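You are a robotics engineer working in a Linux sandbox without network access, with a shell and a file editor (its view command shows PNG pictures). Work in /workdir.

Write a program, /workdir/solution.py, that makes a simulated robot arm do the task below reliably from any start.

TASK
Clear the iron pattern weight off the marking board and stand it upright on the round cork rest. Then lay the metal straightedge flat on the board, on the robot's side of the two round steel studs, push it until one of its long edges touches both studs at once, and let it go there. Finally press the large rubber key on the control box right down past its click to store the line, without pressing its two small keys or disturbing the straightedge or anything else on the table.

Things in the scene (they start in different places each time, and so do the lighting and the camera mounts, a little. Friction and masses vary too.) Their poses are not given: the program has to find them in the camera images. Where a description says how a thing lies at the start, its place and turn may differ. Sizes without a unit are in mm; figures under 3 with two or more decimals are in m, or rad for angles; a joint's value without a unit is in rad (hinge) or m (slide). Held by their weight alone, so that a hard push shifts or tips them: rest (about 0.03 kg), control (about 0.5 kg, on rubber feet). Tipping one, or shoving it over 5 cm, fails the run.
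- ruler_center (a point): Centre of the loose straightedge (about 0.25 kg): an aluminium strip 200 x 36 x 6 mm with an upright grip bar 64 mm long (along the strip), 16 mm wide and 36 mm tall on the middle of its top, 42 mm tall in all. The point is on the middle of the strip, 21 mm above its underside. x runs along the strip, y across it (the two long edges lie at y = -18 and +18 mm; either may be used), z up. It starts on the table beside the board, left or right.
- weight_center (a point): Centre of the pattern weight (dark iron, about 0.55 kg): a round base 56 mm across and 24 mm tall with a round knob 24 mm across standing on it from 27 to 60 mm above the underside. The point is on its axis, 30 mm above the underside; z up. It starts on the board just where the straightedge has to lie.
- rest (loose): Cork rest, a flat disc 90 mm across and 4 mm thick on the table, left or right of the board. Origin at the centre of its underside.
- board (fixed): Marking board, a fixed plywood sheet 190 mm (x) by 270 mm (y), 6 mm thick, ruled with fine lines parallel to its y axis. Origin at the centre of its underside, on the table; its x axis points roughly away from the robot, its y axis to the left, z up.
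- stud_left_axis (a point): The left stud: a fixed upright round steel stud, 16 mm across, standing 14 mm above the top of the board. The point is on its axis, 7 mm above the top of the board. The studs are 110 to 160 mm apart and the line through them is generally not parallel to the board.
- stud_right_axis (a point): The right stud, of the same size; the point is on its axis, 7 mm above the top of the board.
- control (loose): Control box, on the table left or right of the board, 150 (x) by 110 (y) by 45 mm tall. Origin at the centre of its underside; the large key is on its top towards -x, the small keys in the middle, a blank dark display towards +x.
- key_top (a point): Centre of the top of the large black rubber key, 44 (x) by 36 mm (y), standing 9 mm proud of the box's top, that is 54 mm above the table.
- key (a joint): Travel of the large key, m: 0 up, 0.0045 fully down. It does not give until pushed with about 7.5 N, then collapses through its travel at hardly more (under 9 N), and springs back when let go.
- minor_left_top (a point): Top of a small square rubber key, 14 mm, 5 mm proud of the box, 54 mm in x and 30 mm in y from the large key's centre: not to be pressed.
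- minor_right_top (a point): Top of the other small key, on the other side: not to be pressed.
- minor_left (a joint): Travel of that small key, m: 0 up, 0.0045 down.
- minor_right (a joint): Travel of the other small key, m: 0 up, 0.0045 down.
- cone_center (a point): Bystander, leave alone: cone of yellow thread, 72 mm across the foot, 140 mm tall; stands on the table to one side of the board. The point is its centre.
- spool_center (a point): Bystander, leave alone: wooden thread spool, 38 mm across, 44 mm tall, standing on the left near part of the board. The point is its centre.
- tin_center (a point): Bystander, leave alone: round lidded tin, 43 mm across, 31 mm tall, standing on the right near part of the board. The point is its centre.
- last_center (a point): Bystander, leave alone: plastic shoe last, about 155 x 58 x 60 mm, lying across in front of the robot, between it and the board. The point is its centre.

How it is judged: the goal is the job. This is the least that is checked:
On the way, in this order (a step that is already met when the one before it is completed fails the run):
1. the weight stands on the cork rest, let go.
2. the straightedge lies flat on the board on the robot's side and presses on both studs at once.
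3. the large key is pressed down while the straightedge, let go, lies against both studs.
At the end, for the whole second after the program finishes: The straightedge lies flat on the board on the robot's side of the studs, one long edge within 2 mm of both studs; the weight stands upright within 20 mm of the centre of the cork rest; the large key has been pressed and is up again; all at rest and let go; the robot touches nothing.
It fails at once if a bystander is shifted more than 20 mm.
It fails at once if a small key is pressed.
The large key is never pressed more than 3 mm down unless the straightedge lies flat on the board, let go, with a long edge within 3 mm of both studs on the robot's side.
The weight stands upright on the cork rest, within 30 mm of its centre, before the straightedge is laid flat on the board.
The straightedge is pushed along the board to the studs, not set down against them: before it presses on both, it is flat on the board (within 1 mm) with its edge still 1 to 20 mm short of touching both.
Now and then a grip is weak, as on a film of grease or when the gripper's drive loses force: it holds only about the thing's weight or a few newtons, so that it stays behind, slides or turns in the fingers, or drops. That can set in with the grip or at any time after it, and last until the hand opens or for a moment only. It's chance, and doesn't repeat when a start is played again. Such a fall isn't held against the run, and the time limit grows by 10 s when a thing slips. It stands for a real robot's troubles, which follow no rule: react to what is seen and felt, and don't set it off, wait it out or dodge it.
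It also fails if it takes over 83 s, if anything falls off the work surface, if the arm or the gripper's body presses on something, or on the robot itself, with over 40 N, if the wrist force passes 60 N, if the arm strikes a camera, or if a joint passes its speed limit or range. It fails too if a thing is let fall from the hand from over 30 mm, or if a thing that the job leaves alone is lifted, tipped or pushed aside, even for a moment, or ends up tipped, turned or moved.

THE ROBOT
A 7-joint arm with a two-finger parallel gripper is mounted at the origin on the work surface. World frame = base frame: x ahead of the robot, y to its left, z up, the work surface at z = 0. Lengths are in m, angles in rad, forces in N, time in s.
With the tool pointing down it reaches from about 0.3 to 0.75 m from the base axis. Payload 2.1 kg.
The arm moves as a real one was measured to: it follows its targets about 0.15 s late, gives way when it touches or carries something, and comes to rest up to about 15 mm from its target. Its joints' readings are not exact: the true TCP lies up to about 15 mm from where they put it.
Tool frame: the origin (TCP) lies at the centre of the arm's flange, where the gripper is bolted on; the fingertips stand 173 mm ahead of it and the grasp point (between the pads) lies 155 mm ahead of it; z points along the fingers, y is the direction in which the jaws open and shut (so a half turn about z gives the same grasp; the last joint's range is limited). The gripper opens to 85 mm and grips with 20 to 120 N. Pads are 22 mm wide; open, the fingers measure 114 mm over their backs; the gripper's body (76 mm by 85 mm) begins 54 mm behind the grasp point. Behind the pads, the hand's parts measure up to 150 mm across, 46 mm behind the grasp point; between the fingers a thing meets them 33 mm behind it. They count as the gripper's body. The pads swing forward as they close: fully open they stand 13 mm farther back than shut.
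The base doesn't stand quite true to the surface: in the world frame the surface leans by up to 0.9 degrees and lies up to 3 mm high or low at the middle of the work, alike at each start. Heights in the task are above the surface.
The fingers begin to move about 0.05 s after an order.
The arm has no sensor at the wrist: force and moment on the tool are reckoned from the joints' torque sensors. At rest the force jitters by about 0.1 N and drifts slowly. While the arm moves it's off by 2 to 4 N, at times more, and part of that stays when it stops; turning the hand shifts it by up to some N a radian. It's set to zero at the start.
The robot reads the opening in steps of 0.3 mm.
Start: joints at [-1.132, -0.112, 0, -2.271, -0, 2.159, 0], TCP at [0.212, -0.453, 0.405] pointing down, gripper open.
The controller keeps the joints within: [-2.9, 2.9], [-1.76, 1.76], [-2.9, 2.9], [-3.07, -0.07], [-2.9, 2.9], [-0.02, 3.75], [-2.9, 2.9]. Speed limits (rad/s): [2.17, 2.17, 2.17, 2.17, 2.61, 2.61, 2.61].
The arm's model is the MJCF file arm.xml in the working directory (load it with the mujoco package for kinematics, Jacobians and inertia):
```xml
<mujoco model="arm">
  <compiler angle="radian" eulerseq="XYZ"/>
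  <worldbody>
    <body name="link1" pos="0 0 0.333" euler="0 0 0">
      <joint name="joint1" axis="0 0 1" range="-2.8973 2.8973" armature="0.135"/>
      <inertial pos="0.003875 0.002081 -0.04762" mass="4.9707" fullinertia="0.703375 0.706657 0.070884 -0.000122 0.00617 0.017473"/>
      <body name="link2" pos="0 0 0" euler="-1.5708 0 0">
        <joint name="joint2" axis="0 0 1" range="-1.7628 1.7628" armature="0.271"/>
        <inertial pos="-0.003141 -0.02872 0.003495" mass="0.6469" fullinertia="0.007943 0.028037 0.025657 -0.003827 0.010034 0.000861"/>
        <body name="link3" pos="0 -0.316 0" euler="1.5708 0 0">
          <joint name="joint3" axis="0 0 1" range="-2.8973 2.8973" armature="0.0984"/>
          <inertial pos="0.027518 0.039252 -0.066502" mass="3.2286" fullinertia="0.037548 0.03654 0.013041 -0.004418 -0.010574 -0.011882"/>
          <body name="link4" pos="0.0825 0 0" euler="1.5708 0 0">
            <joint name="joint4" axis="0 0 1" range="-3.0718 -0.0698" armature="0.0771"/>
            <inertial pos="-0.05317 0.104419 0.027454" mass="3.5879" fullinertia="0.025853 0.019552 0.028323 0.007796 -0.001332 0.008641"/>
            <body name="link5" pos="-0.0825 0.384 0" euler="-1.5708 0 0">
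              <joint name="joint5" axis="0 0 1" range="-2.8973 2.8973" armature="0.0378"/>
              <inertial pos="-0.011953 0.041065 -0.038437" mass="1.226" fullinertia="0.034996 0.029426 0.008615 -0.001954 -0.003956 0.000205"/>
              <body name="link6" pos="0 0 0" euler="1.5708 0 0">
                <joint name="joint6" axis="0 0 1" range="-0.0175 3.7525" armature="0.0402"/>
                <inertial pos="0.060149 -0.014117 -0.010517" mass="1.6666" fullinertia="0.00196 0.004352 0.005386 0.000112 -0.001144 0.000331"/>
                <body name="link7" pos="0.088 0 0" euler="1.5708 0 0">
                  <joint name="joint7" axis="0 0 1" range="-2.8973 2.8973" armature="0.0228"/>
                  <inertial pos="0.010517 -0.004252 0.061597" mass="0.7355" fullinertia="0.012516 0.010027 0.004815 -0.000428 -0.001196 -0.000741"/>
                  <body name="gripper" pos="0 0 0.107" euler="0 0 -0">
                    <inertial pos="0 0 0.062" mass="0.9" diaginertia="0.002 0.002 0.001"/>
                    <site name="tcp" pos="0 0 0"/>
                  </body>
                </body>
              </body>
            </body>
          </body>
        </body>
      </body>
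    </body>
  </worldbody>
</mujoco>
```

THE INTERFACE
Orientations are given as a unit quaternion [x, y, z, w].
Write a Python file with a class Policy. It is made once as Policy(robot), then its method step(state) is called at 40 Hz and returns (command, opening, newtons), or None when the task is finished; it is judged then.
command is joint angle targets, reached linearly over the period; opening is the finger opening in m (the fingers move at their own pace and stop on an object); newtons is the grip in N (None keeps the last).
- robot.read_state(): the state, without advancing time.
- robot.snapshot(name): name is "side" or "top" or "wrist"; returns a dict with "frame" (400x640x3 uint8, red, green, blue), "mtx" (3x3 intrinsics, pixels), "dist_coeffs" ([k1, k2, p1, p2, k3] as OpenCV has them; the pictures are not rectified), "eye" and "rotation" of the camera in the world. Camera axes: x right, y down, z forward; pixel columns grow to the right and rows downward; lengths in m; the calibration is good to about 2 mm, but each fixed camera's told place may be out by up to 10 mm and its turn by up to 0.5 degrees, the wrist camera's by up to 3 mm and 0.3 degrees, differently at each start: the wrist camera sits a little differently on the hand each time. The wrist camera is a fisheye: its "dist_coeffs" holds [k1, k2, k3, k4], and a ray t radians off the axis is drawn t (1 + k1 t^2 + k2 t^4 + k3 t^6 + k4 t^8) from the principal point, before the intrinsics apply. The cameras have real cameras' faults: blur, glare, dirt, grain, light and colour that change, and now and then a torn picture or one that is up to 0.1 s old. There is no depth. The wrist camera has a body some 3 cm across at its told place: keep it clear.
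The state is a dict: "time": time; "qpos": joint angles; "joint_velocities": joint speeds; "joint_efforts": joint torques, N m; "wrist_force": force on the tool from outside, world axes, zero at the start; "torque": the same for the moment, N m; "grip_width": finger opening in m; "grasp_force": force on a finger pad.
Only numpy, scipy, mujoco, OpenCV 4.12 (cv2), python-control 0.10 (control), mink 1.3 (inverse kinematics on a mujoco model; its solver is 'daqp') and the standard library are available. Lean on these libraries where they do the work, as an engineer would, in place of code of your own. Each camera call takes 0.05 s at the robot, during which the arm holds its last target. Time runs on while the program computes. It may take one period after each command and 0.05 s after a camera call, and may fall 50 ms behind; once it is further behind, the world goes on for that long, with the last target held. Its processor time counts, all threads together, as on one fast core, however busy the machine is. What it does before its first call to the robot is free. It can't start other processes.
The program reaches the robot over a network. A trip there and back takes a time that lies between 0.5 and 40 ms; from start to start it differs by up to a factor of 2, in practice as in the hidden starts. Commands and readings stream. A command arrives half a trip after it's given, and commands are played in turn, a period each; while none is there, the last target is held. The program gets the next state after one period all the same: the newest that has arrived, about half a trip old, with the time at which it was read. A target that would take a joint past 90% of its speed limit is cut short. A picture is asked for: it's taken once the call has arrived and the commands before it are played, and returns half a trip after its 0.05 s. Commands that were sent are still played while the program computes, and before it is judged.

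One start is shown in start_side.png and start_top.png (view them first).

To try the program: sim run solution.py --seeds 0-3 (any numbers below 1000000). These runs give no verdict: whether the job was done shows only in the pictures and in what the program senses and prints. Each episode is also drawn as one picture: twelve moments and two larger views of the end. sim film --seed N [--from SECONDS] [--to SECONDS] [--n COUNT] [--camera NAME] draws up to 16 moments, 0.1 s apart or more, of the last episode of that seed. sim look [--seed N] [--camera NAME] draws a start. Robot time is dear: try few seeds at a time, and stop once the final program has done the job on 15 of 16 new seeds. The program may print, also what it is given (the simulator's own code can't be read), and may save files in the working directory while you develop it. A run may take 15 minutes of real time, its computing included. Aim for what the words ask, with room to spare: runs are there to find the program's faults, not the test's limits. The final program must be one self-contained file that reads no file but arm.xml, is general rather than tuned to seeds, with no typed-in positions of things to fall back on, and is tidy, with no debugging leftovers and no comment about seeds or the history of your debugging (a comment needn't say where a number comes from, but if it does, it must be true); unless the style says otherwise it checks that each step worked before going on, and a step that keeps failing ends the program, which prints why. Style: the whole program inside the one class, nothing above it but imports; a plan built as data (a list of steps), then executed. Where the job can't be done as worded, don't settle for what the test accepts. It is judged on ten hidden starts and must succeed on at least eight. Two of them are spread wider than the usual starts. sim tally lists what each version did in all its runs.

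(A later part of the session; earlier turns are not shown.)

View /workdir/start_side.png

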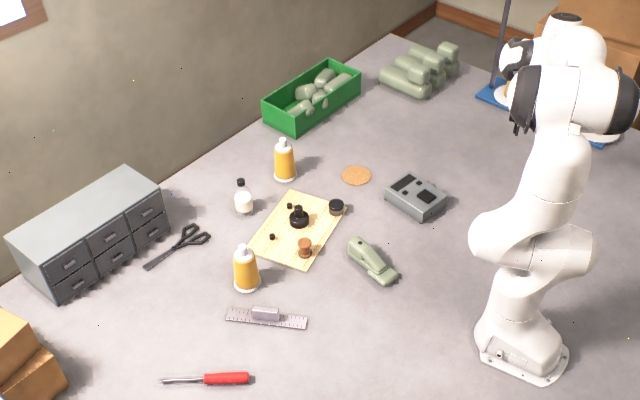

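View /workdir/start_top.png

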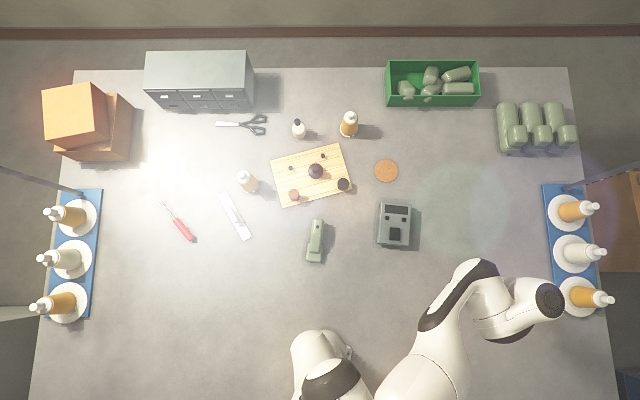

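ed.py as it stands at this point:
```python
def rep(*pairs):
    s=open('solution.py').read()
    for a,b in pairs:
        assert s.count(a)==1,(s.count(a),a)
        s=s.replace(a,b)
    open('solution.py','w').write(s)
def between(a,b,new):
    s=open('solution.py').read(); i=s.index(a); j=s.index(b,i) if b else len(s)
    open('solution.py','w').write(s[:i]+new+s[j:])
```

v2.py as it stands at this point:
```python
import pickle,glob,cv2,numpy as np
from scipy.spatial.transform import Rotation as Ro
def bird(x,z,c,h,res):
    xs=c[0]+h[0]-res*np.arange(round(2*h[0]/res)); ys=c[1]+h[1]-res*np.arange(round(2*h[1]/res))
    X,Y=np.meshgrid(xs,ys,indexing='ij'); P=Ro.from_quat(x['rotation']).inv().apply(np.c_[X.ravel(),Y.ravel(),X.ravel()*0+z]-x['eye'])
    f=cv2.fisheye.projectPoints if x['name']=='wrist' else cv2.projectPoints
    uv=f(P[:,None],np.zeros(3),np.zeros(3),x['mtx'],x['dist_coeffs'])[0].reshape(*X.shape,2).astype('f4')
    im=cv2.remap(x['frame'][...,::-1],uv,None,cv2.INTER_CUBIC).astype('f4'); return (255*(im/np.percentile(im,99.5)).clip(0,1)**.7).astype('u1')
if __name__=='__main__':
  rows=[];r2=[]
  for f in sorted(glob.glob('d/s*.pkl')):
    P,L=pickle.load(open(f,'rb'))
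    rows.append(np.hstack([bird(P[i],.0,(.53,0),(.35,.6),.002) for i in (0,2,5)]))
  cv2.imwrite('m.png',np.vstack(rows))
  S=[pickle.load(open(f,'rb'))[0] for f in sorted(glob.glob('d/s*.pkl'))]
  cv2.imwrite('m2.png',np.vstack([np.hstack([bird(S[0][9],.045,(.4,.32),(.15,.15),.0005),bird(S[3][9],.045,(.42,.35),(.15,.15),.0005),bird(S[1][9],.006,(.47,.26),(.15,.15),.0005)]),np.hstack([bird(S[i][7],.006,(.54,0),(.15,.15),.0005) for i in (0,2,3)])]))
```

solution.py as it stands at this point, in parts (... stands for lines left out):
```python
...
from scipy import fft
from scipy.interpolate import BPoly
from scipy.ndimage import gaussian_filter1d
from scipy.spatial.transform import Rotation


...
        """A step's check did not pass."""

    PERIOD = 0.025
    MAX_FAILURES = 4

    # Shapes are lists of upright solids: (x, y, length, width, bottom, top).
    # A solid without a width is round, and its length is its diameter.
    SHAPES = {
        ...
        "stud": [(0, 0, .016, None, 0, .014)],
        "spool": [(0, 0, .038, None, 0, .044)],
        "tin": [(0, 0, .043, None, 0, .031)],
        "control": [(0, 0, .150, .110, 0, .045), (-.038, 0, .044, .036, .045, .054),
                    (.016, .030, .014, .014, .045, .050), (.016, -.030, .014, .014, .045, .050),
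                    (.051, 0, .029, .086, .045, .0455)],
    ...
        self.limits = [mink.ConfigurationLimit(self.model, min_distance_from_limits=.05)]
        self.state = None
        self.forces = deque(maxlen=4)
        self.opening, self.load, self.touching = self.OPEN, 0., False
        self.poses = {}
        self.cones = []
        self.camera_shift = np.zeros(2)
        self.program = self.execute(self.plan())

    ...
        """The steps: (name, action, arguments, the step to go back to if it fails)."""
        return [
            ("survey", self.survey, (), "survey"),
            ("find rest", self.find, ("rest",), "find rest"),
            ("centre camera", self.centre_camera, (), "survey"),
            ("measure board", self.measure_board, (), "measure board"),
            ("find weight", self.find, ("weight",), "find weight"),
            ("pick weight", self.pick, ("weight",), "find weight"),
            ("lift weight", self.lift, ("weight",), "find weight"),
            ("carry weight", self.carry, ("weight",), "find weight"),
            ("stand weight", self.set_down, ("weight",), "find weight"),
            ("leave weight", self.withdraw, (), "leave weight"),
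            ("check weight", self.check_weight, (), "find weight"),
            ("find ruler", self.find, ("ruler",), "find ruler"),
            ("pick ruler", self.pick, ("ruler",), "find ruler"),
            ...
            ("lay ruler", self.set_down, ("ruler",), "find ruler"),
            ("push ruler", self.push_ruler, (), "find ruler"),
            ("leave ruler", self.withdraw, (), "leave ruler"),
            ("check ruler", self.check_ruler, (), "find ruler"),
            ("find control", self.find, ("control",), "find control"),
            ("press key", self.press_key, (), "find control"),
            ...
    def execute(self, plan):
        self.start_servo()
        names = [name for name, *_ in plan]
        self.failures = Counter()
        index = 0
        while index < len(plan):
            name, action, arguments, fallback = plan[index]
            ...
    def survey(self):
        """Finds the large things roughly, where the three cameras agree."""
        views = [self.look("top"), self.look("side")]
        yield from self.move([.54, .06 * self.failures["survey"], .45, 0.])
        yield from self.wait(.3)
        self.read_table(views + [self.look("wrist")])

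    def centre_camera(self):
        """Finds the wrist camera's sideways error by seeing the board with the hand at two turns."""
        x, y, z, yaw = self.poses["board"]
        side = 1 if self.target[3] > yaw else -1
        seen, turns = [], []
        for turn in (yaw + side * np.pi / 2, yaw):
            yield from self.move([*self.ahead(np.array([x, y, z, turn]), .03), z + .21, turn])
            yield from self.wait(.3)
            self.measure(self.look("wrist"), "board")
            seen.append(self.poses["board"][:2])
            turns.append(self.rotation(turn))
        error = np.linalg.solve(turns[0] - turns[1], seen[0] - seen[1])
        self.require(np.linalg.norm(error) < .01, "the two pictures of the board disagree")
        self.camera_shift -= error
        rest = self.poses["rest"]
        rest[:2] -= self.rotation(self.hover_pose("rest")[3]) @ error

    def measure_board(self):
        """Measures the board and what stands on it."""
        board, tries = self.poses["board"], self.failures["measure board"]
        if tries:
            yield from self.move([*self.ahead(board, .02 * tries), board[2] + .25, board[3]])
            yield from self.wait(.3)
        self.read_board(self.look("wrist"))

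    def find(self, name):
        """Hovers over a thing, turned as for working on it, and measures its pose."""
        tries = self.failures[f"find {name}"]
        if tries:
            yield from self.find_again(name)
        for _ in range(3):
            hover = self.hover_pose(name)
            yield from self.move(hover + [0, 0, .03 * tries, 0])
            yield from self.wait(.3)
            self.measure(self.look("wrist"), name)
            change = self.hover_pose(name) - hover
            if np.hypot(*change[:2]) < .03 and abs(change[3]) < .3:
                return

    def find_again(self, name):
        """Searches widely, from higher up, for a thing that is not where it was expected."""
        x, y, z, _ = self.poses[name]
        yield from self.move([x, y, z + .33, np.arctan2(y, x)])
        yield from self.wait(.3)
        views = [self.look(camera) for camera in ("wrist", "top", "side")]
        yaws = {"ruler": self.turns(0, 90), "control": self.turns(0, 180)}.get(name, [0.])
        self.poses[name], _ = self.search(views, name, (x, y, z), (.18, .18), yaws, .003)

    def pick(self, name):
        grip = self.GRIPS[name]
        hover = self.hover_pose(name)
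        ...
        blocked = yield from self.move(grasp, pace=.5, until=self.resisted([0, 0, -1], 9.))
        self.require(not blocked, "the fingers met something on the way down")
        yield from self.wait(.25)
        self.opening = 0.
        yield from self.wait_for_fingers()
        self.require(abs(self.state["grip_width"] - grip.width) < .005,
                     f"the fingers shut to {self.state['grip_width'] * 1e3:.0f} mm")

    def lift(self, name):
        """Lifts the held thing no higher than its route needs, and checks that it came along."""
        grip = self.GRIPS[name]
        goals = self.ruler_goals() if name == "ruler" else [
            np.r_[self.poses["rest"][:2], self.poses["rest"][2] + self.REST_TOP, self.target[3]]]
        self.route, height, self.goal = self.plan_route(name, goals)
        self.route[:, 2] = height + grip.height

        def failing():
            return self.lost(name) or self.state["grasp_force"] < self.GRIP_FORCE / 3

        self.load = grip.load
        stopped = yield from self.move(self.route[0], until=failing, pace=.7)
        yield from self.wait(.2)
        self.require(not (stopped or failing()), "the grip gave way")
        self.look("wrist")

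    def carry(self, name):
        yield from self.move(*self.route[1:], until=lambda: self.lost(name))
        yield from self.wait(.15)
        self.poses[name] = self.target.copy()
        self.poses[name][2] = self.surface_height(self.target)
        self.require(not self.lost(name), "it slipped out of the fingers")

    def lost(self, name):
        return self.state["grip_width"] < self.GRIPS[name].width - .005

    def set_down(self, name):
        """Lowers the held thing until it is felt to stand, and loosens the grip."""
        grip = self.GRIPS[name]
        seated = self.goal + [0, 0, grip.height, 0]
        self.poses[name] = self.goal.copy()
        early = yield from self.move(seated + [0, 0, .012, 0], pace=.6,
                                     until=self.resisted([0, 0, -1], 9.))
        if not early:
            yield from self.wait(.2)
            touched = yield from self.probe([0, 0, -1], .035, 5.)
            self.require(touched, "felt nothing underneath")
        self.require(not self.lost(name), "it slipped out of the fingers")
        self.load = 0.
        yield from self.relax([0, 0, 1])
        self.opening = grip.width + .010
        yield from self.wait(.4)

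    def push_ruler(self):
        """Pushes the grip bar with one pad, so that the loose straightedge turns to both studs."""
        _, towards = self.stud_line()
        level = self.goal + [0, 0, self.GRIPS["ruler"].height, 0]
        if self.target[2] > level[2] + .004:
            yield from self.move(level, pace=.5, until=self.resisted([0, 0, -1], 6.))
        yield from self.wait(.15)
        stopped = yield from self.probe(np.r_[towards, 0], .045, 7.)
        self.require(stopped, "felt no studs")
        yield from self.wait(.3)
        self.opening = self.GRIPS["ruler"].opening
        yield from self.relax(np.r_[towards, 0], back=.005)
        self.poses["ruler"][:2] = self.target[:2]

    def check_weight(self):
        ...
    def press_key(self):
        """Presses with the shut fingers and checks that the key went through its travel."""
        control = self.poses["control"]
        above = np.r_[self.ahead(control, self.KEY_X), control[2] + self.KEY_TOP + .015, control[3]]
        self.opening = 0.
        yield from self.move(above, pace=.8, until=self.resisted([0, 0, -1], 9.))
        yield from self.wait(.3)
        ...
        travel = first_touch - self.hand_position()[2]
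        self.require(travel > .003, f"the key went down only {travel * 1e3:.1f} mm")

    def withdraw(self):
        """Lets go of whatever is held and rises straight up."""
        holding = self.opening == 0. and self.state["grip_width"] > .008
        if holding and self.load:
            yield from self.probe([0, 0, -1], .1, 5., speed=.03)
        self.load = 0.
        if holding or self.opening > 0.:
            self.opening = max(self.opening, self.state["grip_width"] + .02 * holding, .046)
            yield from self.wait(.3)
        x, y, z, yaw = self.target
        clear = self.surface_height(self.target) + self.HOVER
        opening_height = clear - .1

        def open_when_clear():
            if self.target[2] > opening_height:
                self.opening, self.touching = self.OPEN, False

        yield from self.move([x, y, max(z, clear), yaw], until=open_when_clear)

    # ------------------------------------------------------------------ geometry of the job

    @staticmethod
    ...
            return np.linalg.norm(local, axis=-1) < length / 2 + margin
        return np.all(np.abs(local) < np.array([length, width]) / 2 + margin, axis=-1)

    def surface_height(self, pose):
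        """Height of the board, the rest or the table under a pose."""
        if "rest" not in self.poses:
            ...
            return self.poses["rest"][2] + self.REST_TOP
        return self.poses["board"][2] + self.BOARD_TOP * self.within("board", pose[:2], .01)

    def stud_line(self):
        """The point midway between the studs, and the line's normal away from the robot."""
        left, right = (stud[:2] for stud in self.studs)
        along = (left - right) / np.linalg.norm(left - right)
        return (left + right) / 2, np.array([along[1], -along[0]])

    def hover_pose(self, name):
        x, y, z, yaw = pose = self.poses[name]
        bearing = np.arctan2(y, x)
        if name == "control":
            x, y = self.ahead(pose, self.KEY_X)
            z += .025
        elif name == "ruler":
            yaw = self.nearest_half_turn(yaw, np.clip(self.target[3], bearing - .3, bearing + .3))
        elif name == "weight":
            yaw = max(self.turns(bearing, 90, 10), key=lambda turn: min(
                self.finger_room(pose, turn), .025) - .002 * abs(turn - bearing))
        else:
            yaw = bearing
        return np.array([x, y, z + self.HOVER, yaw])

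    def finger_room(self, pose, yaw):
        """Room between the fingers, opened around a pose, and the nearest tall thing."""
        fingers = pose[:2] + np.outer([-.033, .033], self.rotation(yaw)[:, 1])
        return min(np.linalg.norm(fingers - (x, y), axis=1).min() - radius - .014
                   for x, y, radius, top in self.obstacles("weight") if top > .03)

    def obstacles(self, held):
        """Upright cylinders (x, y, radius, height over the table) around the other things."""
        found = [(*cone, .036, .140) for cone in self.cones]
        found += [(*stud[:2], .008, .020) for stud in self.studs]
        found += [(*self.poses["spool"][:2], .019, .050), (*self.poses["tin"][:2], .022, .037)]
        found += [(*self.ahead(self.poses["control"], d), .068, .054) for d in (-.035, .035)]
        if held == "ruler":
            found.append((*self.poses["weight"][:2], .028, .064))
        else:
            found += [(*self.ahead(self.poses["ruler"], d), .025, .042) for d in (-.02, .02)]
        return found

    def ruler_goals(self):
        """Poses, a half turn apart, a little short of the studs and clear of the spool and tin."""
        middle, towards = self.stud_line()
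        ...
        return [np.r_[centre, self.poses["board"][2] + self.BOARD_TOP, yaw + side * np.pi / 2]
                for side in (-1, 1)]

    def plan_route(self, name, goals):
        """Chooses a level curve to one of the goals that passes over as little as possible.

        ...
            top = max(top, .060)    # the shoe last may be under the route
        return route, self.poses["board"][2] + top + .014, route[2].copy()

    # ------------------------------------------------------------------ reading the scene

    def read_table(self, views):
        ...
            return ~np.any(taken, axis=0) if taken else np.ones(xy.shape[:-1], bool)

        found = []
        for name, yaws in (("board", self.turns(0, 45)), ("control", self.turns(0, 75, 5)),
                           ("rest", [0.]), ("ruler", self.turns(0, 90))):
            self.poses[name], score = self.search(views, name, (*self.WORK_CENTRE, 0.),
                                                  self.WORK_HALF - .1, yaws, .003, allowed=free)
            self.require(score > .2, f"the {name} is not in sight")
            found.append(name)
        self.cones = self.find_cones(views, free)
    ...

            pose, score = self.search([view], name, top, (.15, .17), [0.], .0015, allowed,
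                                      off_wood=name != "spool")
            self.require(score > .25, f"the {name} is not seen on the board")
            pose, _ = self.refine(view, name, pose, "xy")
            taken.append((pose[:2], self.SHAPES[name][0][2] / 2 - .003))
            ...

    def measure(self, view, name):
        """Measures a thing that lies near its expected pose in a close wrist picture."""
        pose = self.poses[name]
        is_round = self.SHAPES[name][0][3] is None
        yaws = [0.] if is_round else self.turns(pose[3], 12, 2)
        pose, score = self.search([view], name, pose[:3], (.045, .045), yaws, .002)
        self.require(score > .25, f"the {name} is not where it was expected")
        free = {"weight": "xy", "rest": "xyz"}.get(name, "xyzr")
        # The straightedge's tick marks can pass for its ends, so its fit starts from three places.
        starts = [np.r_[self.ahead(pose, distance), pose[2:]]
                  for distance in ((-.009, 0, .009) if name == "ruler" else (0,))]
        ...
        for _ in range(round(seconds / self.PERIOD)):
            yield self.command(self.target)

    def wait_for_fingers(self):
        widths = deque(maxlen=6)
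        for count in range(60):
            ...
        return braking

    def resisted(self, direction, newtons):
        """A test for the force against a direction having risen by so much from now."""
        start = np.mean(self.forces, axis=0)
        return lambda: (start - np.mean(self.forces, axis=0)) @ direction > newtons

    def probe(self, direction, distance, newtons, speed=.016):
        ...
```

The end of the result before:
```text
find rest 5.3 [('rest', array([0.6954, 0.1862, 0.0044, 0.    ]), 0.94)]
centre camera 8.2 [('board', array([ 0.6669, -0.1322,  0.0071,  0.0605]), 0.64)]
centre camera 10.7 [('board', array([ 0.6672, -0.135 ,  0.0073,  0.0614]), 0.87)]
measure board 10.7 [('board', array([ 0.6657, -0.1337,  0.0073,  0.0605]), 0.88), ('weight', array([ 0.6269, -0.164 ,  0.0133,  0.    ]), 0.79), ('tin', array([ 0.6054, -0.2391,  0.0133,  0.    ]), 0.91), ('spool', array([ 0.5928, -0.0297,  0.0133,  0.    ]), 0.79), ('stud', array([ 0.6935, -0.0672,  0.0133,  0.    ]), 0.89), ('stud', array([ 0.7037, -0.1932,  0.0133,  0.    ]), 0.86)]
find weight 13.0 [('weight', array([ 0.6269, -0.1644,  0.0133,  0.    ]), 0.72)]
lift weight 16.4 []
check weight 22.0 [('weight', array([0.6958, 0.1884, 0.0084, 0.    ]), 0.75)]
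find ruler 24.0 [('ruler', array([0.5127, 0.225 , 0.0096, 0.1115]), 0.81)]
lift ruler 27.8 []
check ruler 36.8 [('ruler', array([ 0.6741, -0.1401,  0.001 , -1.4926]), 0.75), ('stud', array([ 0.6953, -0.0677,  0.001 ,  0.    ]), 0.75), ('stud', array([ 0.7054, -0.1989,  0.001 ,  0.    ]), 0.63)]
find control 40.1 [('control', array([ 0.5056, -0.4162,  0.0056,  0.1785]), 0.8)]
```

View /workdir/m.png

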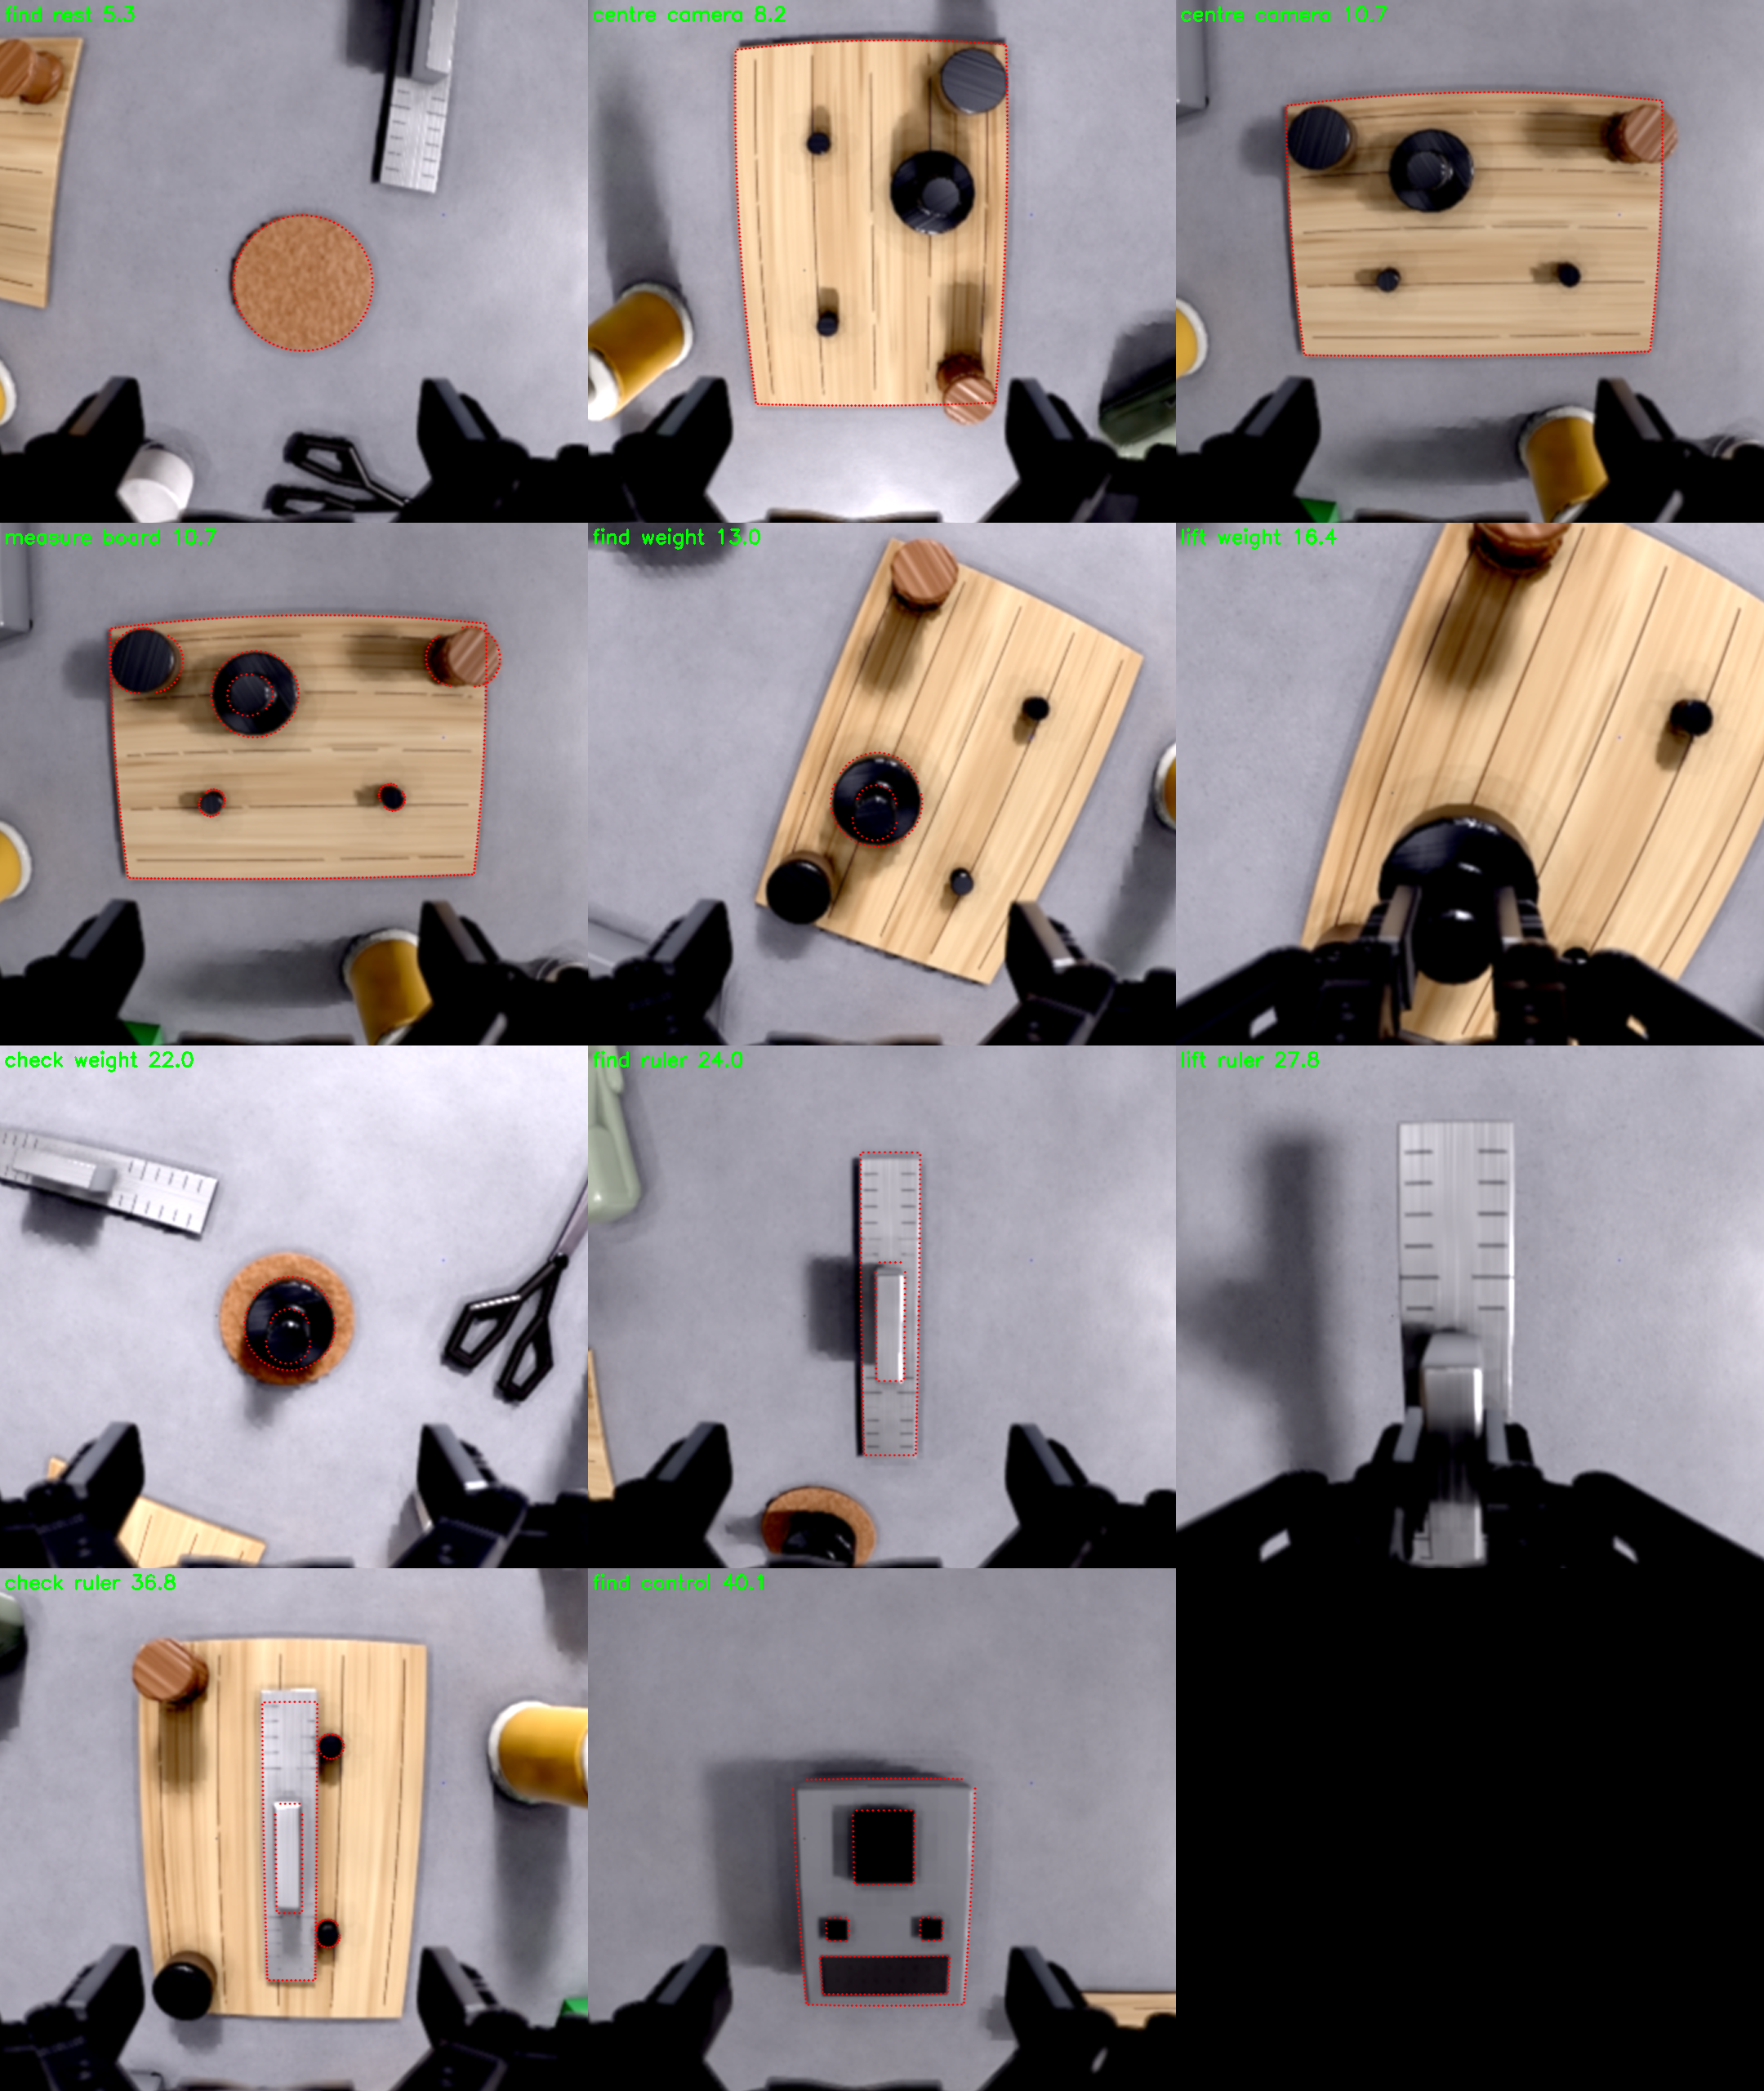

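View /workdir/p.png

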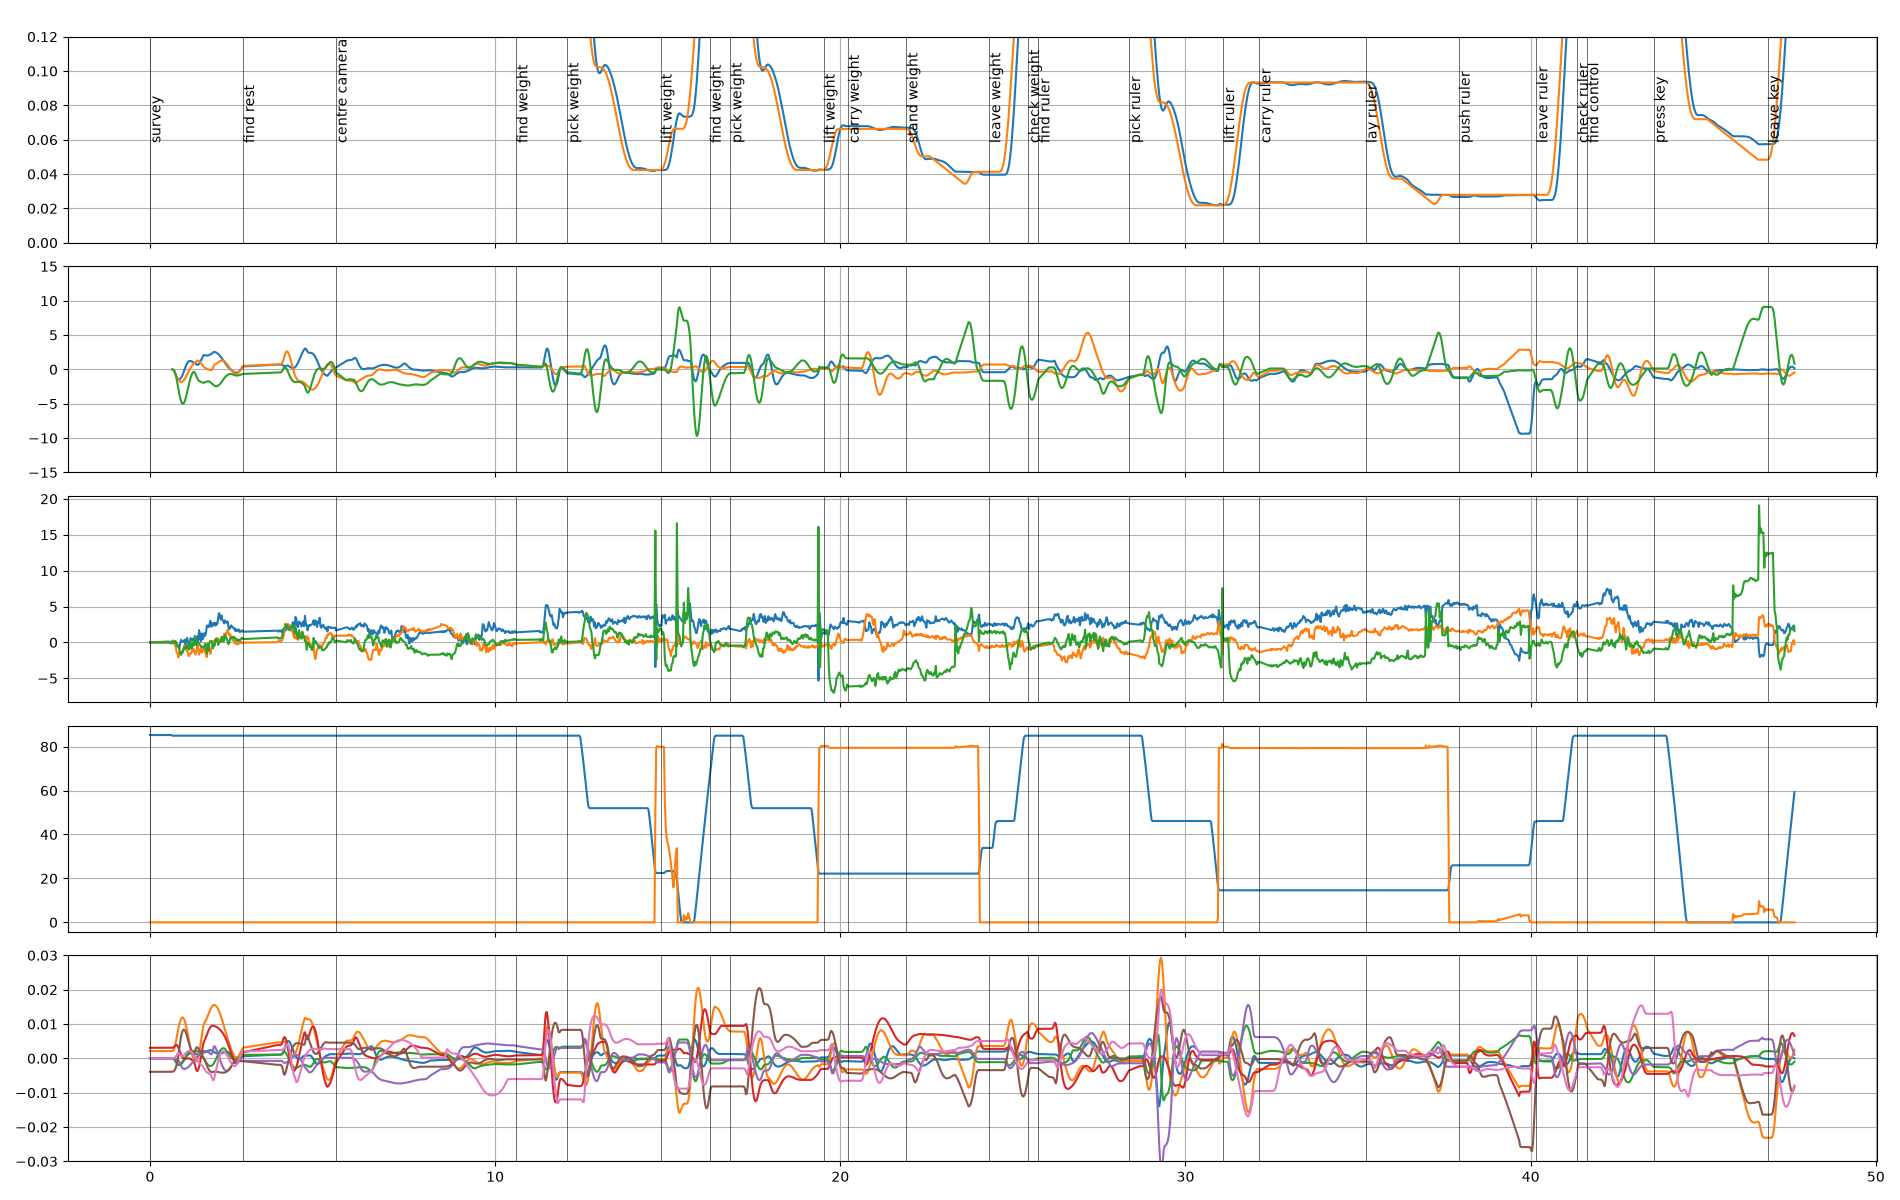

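```bash
cd /workdir; cat > e2.py <<'E'
from ed import *
rep(('''            ("find rest", self.find, ("rest",), "find rest"),
            ("centre camera", self.centre_camera, (), "survey"),
            ("measure board", self.measure_board, (), "measure board"),
''','''            ("centre camera", self.centre_camera, (), "centre camera"),
            ("measure board", self.measure_board, (), "measure board"),
            ("find rest", self.find, ("rest",), "find rest"),
'''),
('''        "control": [(0, 0''','''        "last": [(0, 0, .155, .058, 0, .030)],
        "control": [(0, 0'''),
('''        self.cones = []
        self.camera''','''        self.cones, self.studs = [], []
        self.astray = set()    # things that may be far from their last known pose
        self.failures = Counter()
        self.camera'''),
('''        self.failures = Counter()
        index''','''        index'''),
('''    MAX_FAILURES = 4
''','''    MAX_FAILURES = 4
    MIN_SCORE = .35    # share of a thing's outline that a close picture has to show
'''),
('score > .25, f"the {name} is not seen','score > self.MIN_SCORE, f"the {name} is not seen'),
('score > .25, f"the {name} is not where','score > self.MIN_SCORE, f"the {name} is not where'),
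('''(("board", self.turns(0, 45)), ("control", self.turns(0, 75, 5)),
                           ("rest", [0.]), ("ruler", self.turns(0, 90))):''','''(("board", self.turns(0, 45)), ("control", self.turns(0, 180, 6)),
                           ("rest", [0.]), ("ruler", self.turns(0, 90)), ("last", self.turns(0, 90, 9))):'''),
('''self.require(score > .2, f"the {name} is not in sight")''','''self.require(score > .25, f"the {name} is not in sight")'''),
('''        free = {"weight": "xy", "rest": "xyz"}.get(name, "xyzr")
''','''        free = {"weight": "xy", "rest": "xy", "ruler": "xyr"}.get(name, "xyzr")
'''),
('''        pose = self.poses[name]
        is_round''','''        pose = self.poses[name]
        if name != "board":
            pose[2] = self.surface_height(pose, name)
        is_round'''),
('''        if held == "ruler":
''','''        found += [(*self.ahead(self.poses["last"], d), .035, .060) for d in (-.05, 0, .05)]
        if held == "ruler":
'''),
)
between('    def centre_camera','    def pick(self','''    def centre_camera(self):
        """Finds the wrist camera's sideways error by seeing the board with the hand at two turns."""
        x, y, z, yaw = self.poses["board"]
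        height = z + .21 + .02 * self.failures["centre camera"]
        seen, turns = [], []
        for turn in (yaw + np.copysign(np.pi / 2, self.target[3] - yaw), yaw):
            yield from self.go_look([*self.ahead(np.array([x, y, z, turn]), .03), height, turn])
            self.measure(self.look("wrist"), "board")
            seen.append(self.poses["board"][:2])
            turns.append(self.rotation(turn))
        error = np.linalg.solve(turns[0] - turns[1], seen[0] - seen[1])
        self.require(np.linalg.norm(error) < .01, "the two pictures of the board disagree")
        self.camera_shift -= error

    def measure_board(self):
        """Measures the board and what stands on it; a retry looks from another side."""
        board, tries = self.poses["board"], self.failures["measure board"]
        if tries:
            turn = board[3] + (-1) ** tries * .5
            yield from self.go_look([*self.ahead(board, .03 * tries), board[2] + .25, turn])
        self.read_board(self.look("wrist"))

    def find(self, name):
        """Hovers over a thing, turned as for working on it, and measures its pose."""
        tries = self.failures[f"find {name}"]
        if name in self.astray:
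            yield from self.search_around(name)
        self.astray.add(name)
        for _ in range(3):
            hover = self.hover_pose(name)
            yield from self.go_look(hover + [.015 * tries, 0, .02 * tries, 0])
            self.measure(self.look("wrist"), name)
            change = self.hover_pose(name) - hover
            if np.hypot(*change[:2]) < .03 and abs(change[3]) < .3:
                break
        self.astray.remove(name)

    def search_around(self, name):
        """Searches widely, from higher up, for a thing that is not where it was expected."""
        x, y, z, _ = self.poses[name]
        yield from self.go_look([x, y, z + .3, self.target[3]])
        views = [self.look(camera) for camera in ("wrist", "top", "side")]
        yaws = {"ruler": self.turns(0, 90), "control": self.turns(0, 180, 6)}.get(name, [0.])
        self.poses[name], _ = self.search(views, name, (x, y, z), (.14, .14), yaws, .003)

''')
rep(('''        yield from self.move([.54, .06 * self.failures["survey"], .45, 0.])
        yield from self.wait(.3)
''','''        yield from self.go_look([.54, .06 * self.failures["survey"], .45, 0.])
'''))
between('    def lift(self','    def push_ruler','''    def lift(self, name):
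        """Lifts the held thing no higher than its route needs, and checks that it came along."""
        grip = self.GRIPS[name]
        self.route, height, self.goal = self.plan_route(name)
        self.route[:, 2] = height + grip.height
        self.load = grip.load
        stopped = yield from self.move(self.route[0], pace=.6, until=self.grip_weak)
        yield from self.wait(.2)
        self.require(not (stopped or self.grip_weak()), "the grip gave way")

    def carry(self, name):
        """Follows the route. If the grip fails, it stops where the thing can be put down."""
        bumped = self.resisted(None, 14.)

        def trouble():
            if self.lost(name):
                return True
            self.poses[name] = np.r_[self.hand_position()[:2], 0., self.target[3]]
            return bumped() or self.grip_weak() and self.gaps(name, self.target[None]).min() > .03

        self.astray.add(name)
        stopped = yield from self.move(*self.route[1:], until=trouble)
        yield from self.wait(.15)
        self.require(not self.lost(name), "it slipped out of the fingers")
        self.require(not stopped, "the grip gave way" if self.grip_weak() else "it shifted in the hand")

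    def set_down(self, name):
        """Lowers the held thing until it is felt to stand, and loosens the grip."""
        self.poses[name] = self.goal.copy()
        self.require((yield from self.lower(name, self.goal)), "felt nothing underneath")
        self.require(not self.lost(name), "it slipped out of the fingers")
        self.astray.remove(name)
        self.opening = self.GRIPS[name].width + .010
        yield from self.wait(.4)

    def lower(self, name, place):
        """Takes the held thing down to a place. Returns False if it hangs free in the end."""
        bumped = self.resisted([0, 0, -1], 9.)
        ended = yield from self.move(place + [0, 0, self.GRIPS[name].height + .013, 0], pace=.5,
                                     until=lambda: bumped() or self.lost(name))
        yield from self.wait(.2)
        if not (ended or bumped() or self.lost(name)):
            ended = yield from self.probe([0, 0, -1], .035, 5.)
        else:
            ended = True
        if ended:
            self.load = 0.
            yield from self.relax([0, 0, 1])
        return ended

    def grip_weak(self):
        return self.state["grasp_force"] < self.GRIP_FORCE / 2

    def lost(self, name):
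        return self.state["grip_width"] < self.GRIPS[name].width - .005

''')
between('    def withdraw','    # ------------------------------------------------------------------ geometry','''    def withdraw(self):
        """Puts down whatever is still held, lets go of it and rises straight up."""
        x, y, _, yaw = self.target
        if self.held and self.load and not self.lost(self.held):
            yield from self.lower(self.held, np.array([x, y, self.surface_height(self.target), yaw]))
        if self.held:
            self.held, self.load, self.opening = None, 0., self.GRIPS[self.held].opening
            yield from self.wait(.3)
        clear = max(self.target[2], self.surface_height(self.target) + self.HOVER)

        def open_when_clear():
            if self.target[2] > clear - .1:
                self.opening, self.touching = self.OPEN, False

        yield from self.move([*self.target[:2], clear, yaw], until=open_when_clear)

''')
rep(('''        self.opening = 0.
        yield from self.wait_for''','''        self.held, self.opening = name, 0.
        yield from self.wait_for'''),
('self.opening, self.load, self.touching = self.OPEN, 0., False','self.opening, self.held, self.load, self.touching = self.OPEN, None, 0., False'),
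('''    def wait_for_fingers''','''    def go_look(self, pose):
        """Moves to a pose, or as near to it as the arm reaches, and lets the arm settle."""
        x, y, z, yaw = pose
        wrist_over_shoulder = z + self.REACH + .107 - .333
        share = min(1., (.088 + np.sqrt(.69 ** 2 - wrist_over_shoulder ** 2)) / np.hypot(x, y))
        yield from self.move([x * share, y * share, z, yaw])
        yield from self.wait(.3)

    def wait_for_fingers'''),
('''        """A test for the force against a direction having risen by so much from now."""
        start = np.mean(self.forces, axis=0)
''','''        """A test for the force against a direction (None for any) having risen by so much."""
        start = np.mean(self.forces, axis=0)
        if direction is None:
            return lambda: np.linalg.norm(start - np.mean(self.forces, axis=0)) > newtons
'''))
between('    def surface_height','    def stud_line','''    def surface_height(self, pose, name=None):
        """Height of the board, the rest or the table under a pose, or under the named thing."""
        height = self.poses["board"][2] if "board" in self.poses else 0.
        for surface, top in (("board", self.BOARD_TOP), ("rest", self.REST_TOP)):
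            if surface != name and surface in self.poses and self.within(surface, pose[:2], .005):
                return height + top
        return height

''')
between('    def hover_pose','    def obstacles','''    def hover_pose(self, name):
        """The hand's pose over a thing, turned as it will be when it works on it."""
        x, y, _, yaw = pose = self.poses[name]
        z = self.surface_height(pose, name) + self.HOVER
        bearing = np.arctan2(y, x)
        if name == "control":
            return np.r_[self.ahead(pose, self.KEY_X), z + .025, self.nearest_half_turn(yaw, bearing)]
        if name == "ruler":
            yaw = self.nearest_half_turn(yaw, np.clip(self.target[3], bearing - .3, bearing + .3))
        elif name == "weight":
            yaw = max(self.turns(bearing, 90, 10),
                      key=lambda turn: min(self.hand_room(turn), .025) - .002 * abs(turn - bearing))
        else:
            yaw = bearing
        return np.array([x, y, z, yaw])

    def hand_room(self, yaw):
        """Least room around the hand at a turn, where it takes the weight and where it leaves it."""
        jaws = np.outer([-1, 1], self.rotation(yaw)[:, 1])
        room = []
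        for place in ("weight", "rest"):
            for x, y, radius, top in self.obstacles("weight"):
                spread, half_width = (.045, .025) if top > .1 else (.033, .014)    # knuckles, fingers
                parts = self.poses[place][:2] + spread * jaws
                if top > .03:
                    room.append(np.linalg.norm(parts - (x, y), axis=1).min() - radius - half_width)
        return min(room)

''')
rep(('''        return found

''','''        return np.array(found)

    def gaps(self, name, path):
        """Gaps in plan between a held thing, at each pose of a path, and each obstacle."""
        obstacles = self.obstacles(name)
        offsets, radius = (np.linspace(-.085, .085, 7), .020) if name == "ruler" else (np.zeros(1), .028)
        axes = np.stack([np.cos(path[..., 3]), np.sin(path[..., 3])], axis=-1)
        body = path[..., None, :2] + axes[..., None, :] * offsets[:, None]
        distances = cdist(body.reshape(-1, 2), obstacles[:, :2]).reshape(*body.shape[:-1], -1)
        return distances.min(axis=-2) - obstacles[:, 2] - radius

'''),('from scipy.spatial.transform','from scipy.spatial.distance import cdist\nfrom scipy.spatial.transform'),
('''        above = np.r_[self.ahead(control, self.KEY_X), control[2] + self.KEY_TOP + .015, control[3]]
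''','''        above = self.hover_pose("control")
        above[2] = control[2] + self.KEY_TOP + .018
'''))
between('    def plan_route','    # ------------------------------------------------------------------ reading','''    def plan_route(self, name):
        """Chooses a level curve to the goal that keeps off the cones and passes over little else.

        Returns its control points, the height for the thing's underside, and the goal.
        """
        start, rest = self.target, self.poses["rest"]
        goals = self.ruler_goals() if name == "ruler" else [
            np.r_[rest[:2], rest[2] + self.REST_TOP, start[3]]]
        shifts = np.linspace(-.18, .18, 9)
        shares = (-.4, 0, .4) if name == "ruler" else (0,)
        routes = np.array([[start, (start + goal) / 2 + [dx, dy, 0, share * (goal[3] - start[3])], goal]
                           for goal, dx, dy, share in itertools.product(goals, shifts, shifts, shares)])
        paths = BPoly(routes.swapaxes(0, 1)[:, None], [0, 1])(np.linspace(0, 1, 25)).swapaxes(0, 1)
        obstacles, gaps = self.obstacles(name), self.gaps(name, paths)
        tall = obstacles[:, 3] > .1
        hand_gaps = np.linalg.norm(paths[:, :, None, :2] - obstacles[tall, :2], axis=-1) - .09
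        cone_gaps = np.minimum(gaps[..., tall], hand_gaps).min(axis=2, initial=1.)
        reach = np.linalg.norm(paths[..., :2], axis=-1)
        costs = (np.linalg.norm(np.diff(paths[..., :2], axis=1), axis=-1).sum(axis=1)
                 + .05 * np.abs(routes[:, 2, 3] - start[3])
                 + 15 * np.mean(np.clip(.015 - gaps, 0, .03) @ (obstacles[:, 3] / .05), axis=1)
                 + 50 * np.clip(.035 - cone_gaps, 0, None).max(axis=1)
                 + 50 * np.clip(np.abs(reach - .53) - .22, 0, None).max(axis=1))
        best = costs.argmin()
        top = obstacles[(gaps[best].min(axis=0) < .015) & ~tall, 3].max(initial=.016)
        margin = .018 if name == "ruler" else .014
        return routes[best], self.poses["board"][2] + top + margin, routes[best, 2].copy()

''')
E
python e2.py
cat > off2.py <<'E'
import pickle,glob,cv2,sys,numpy as np,time
from solution import Policy
from scipy.interpolate import BPoly
from v2 import bird
np.set_printoptions(precision=3,suppress=True,linewidth=150)
ims=[]
for f in ([f'd/r{a}.pkl' for a in sys.argv[1:]] or sorted(glob.glob('d/r*.pkl'))):
    L,V,cones=pickle.load(open(f,'rb')); p=Policy(None); W=[p.make_view(x['name'],x['frame'],x['shot']) for x in V[:3]]
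    s0=p.search; sc=[]
    def s(*a,**k):
        r=s0(*a,**k); sc.append(round(float(r[1]),2)); return r
    p.search=s; t=time.process_time(); p.read_table(W); last=p.poses['last']; t=time.process_time()-t
    im=bird(dict(V[2]['shot'],frame=V[2]['frame'],name='wrist'),0,(.55,0),(.33,.55),.0017); px=lambda q:(int((.55-q[1])/.0017),int((.88-q[0])/.0017))
    out=[]
    for n,after in (('weight','check weight'),('ruler','check ruler')):
        x=[v for v in V if v['step']=='find '+n][0]; p.poses=dict(x['poses'],last=last); p.studs=x['studs']; p.poses[n]=x['fits'][-1][1]
        p.target=np.zeros(4); p.target=p.hover_pose(n); t1=time.process_time(); r,h,g=p.plan_route(n); out+=[h,time.process_time()-t1]
        P=BPoly(r[:,None],[0,1])(np.linspace(0,1,12))
        for q in P:
            if n=='ruler': cv2.line(im,px(p.ahead(q,.1)),px(p.ahead(q,-.1)),(255,0,0),1)
            else: cv2.circle(im,px(q),16,(0,160,0),1)
    for o in p.obstacles('ruler'): cv2.circle(im,px(o),int(o[2]/.0017),(0,0,255),1)
    m,tw=p.stud_line(); room=min((m-p.poses[n][:2])@tw-p.SHAPES[n][0][2]/2 for n in('spool','tin'))-.044
    print(f,sc,round(t,2),np.array(out),'room',round(room,3),'cones',len(p.cones)); ims.append(im)
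while len(ims)%3: ims.append(ims[0]*0)
cv2.imwrite('m.png',np.vstack([np.hstack(ims[k:k+3]) for k in range(0,len(ims),3)]))
E
OMP_NUM_THREADS=1 python off2.py
```

View /workdir/m.png

```text
d/r11418.pkl [0.86, 0.77, 0.88, 0.76, 0.58] 1.04 [0.068 0.002 0.072 0.015] room 0.031 cones 2
d/r11420.pkl [0.75, 0.66, 0.82, 0.76, 0.56] 1.07 [0.041 0.002 0.075 0.015] room 0.034 cones 2
d/r11422.pkl [0.8, 0.64, 0.78, 0.76, 0.55] 1.04 [0.054 0.002 0.081 0.015] room 0.037 cones 2
d/r11423.pkl [0.67, 0.63, 0.81, 0.64, 0.52] 1.09 [0.068 0.002 0.059 0.015] room 0.032 cones 2
d/r7063.pkl [0.73, 0.63, 0.74, 0.69, 0.59] 1.15 [0.036 0.002 0.044 0.015] room 0.056 cones 2
d/r7064.pkl [0.78, 0.69, 0.88, 0.59, 0.5] 1.1 [0.039 0.002 0.06  0.015] room 0.046 cones 2
```

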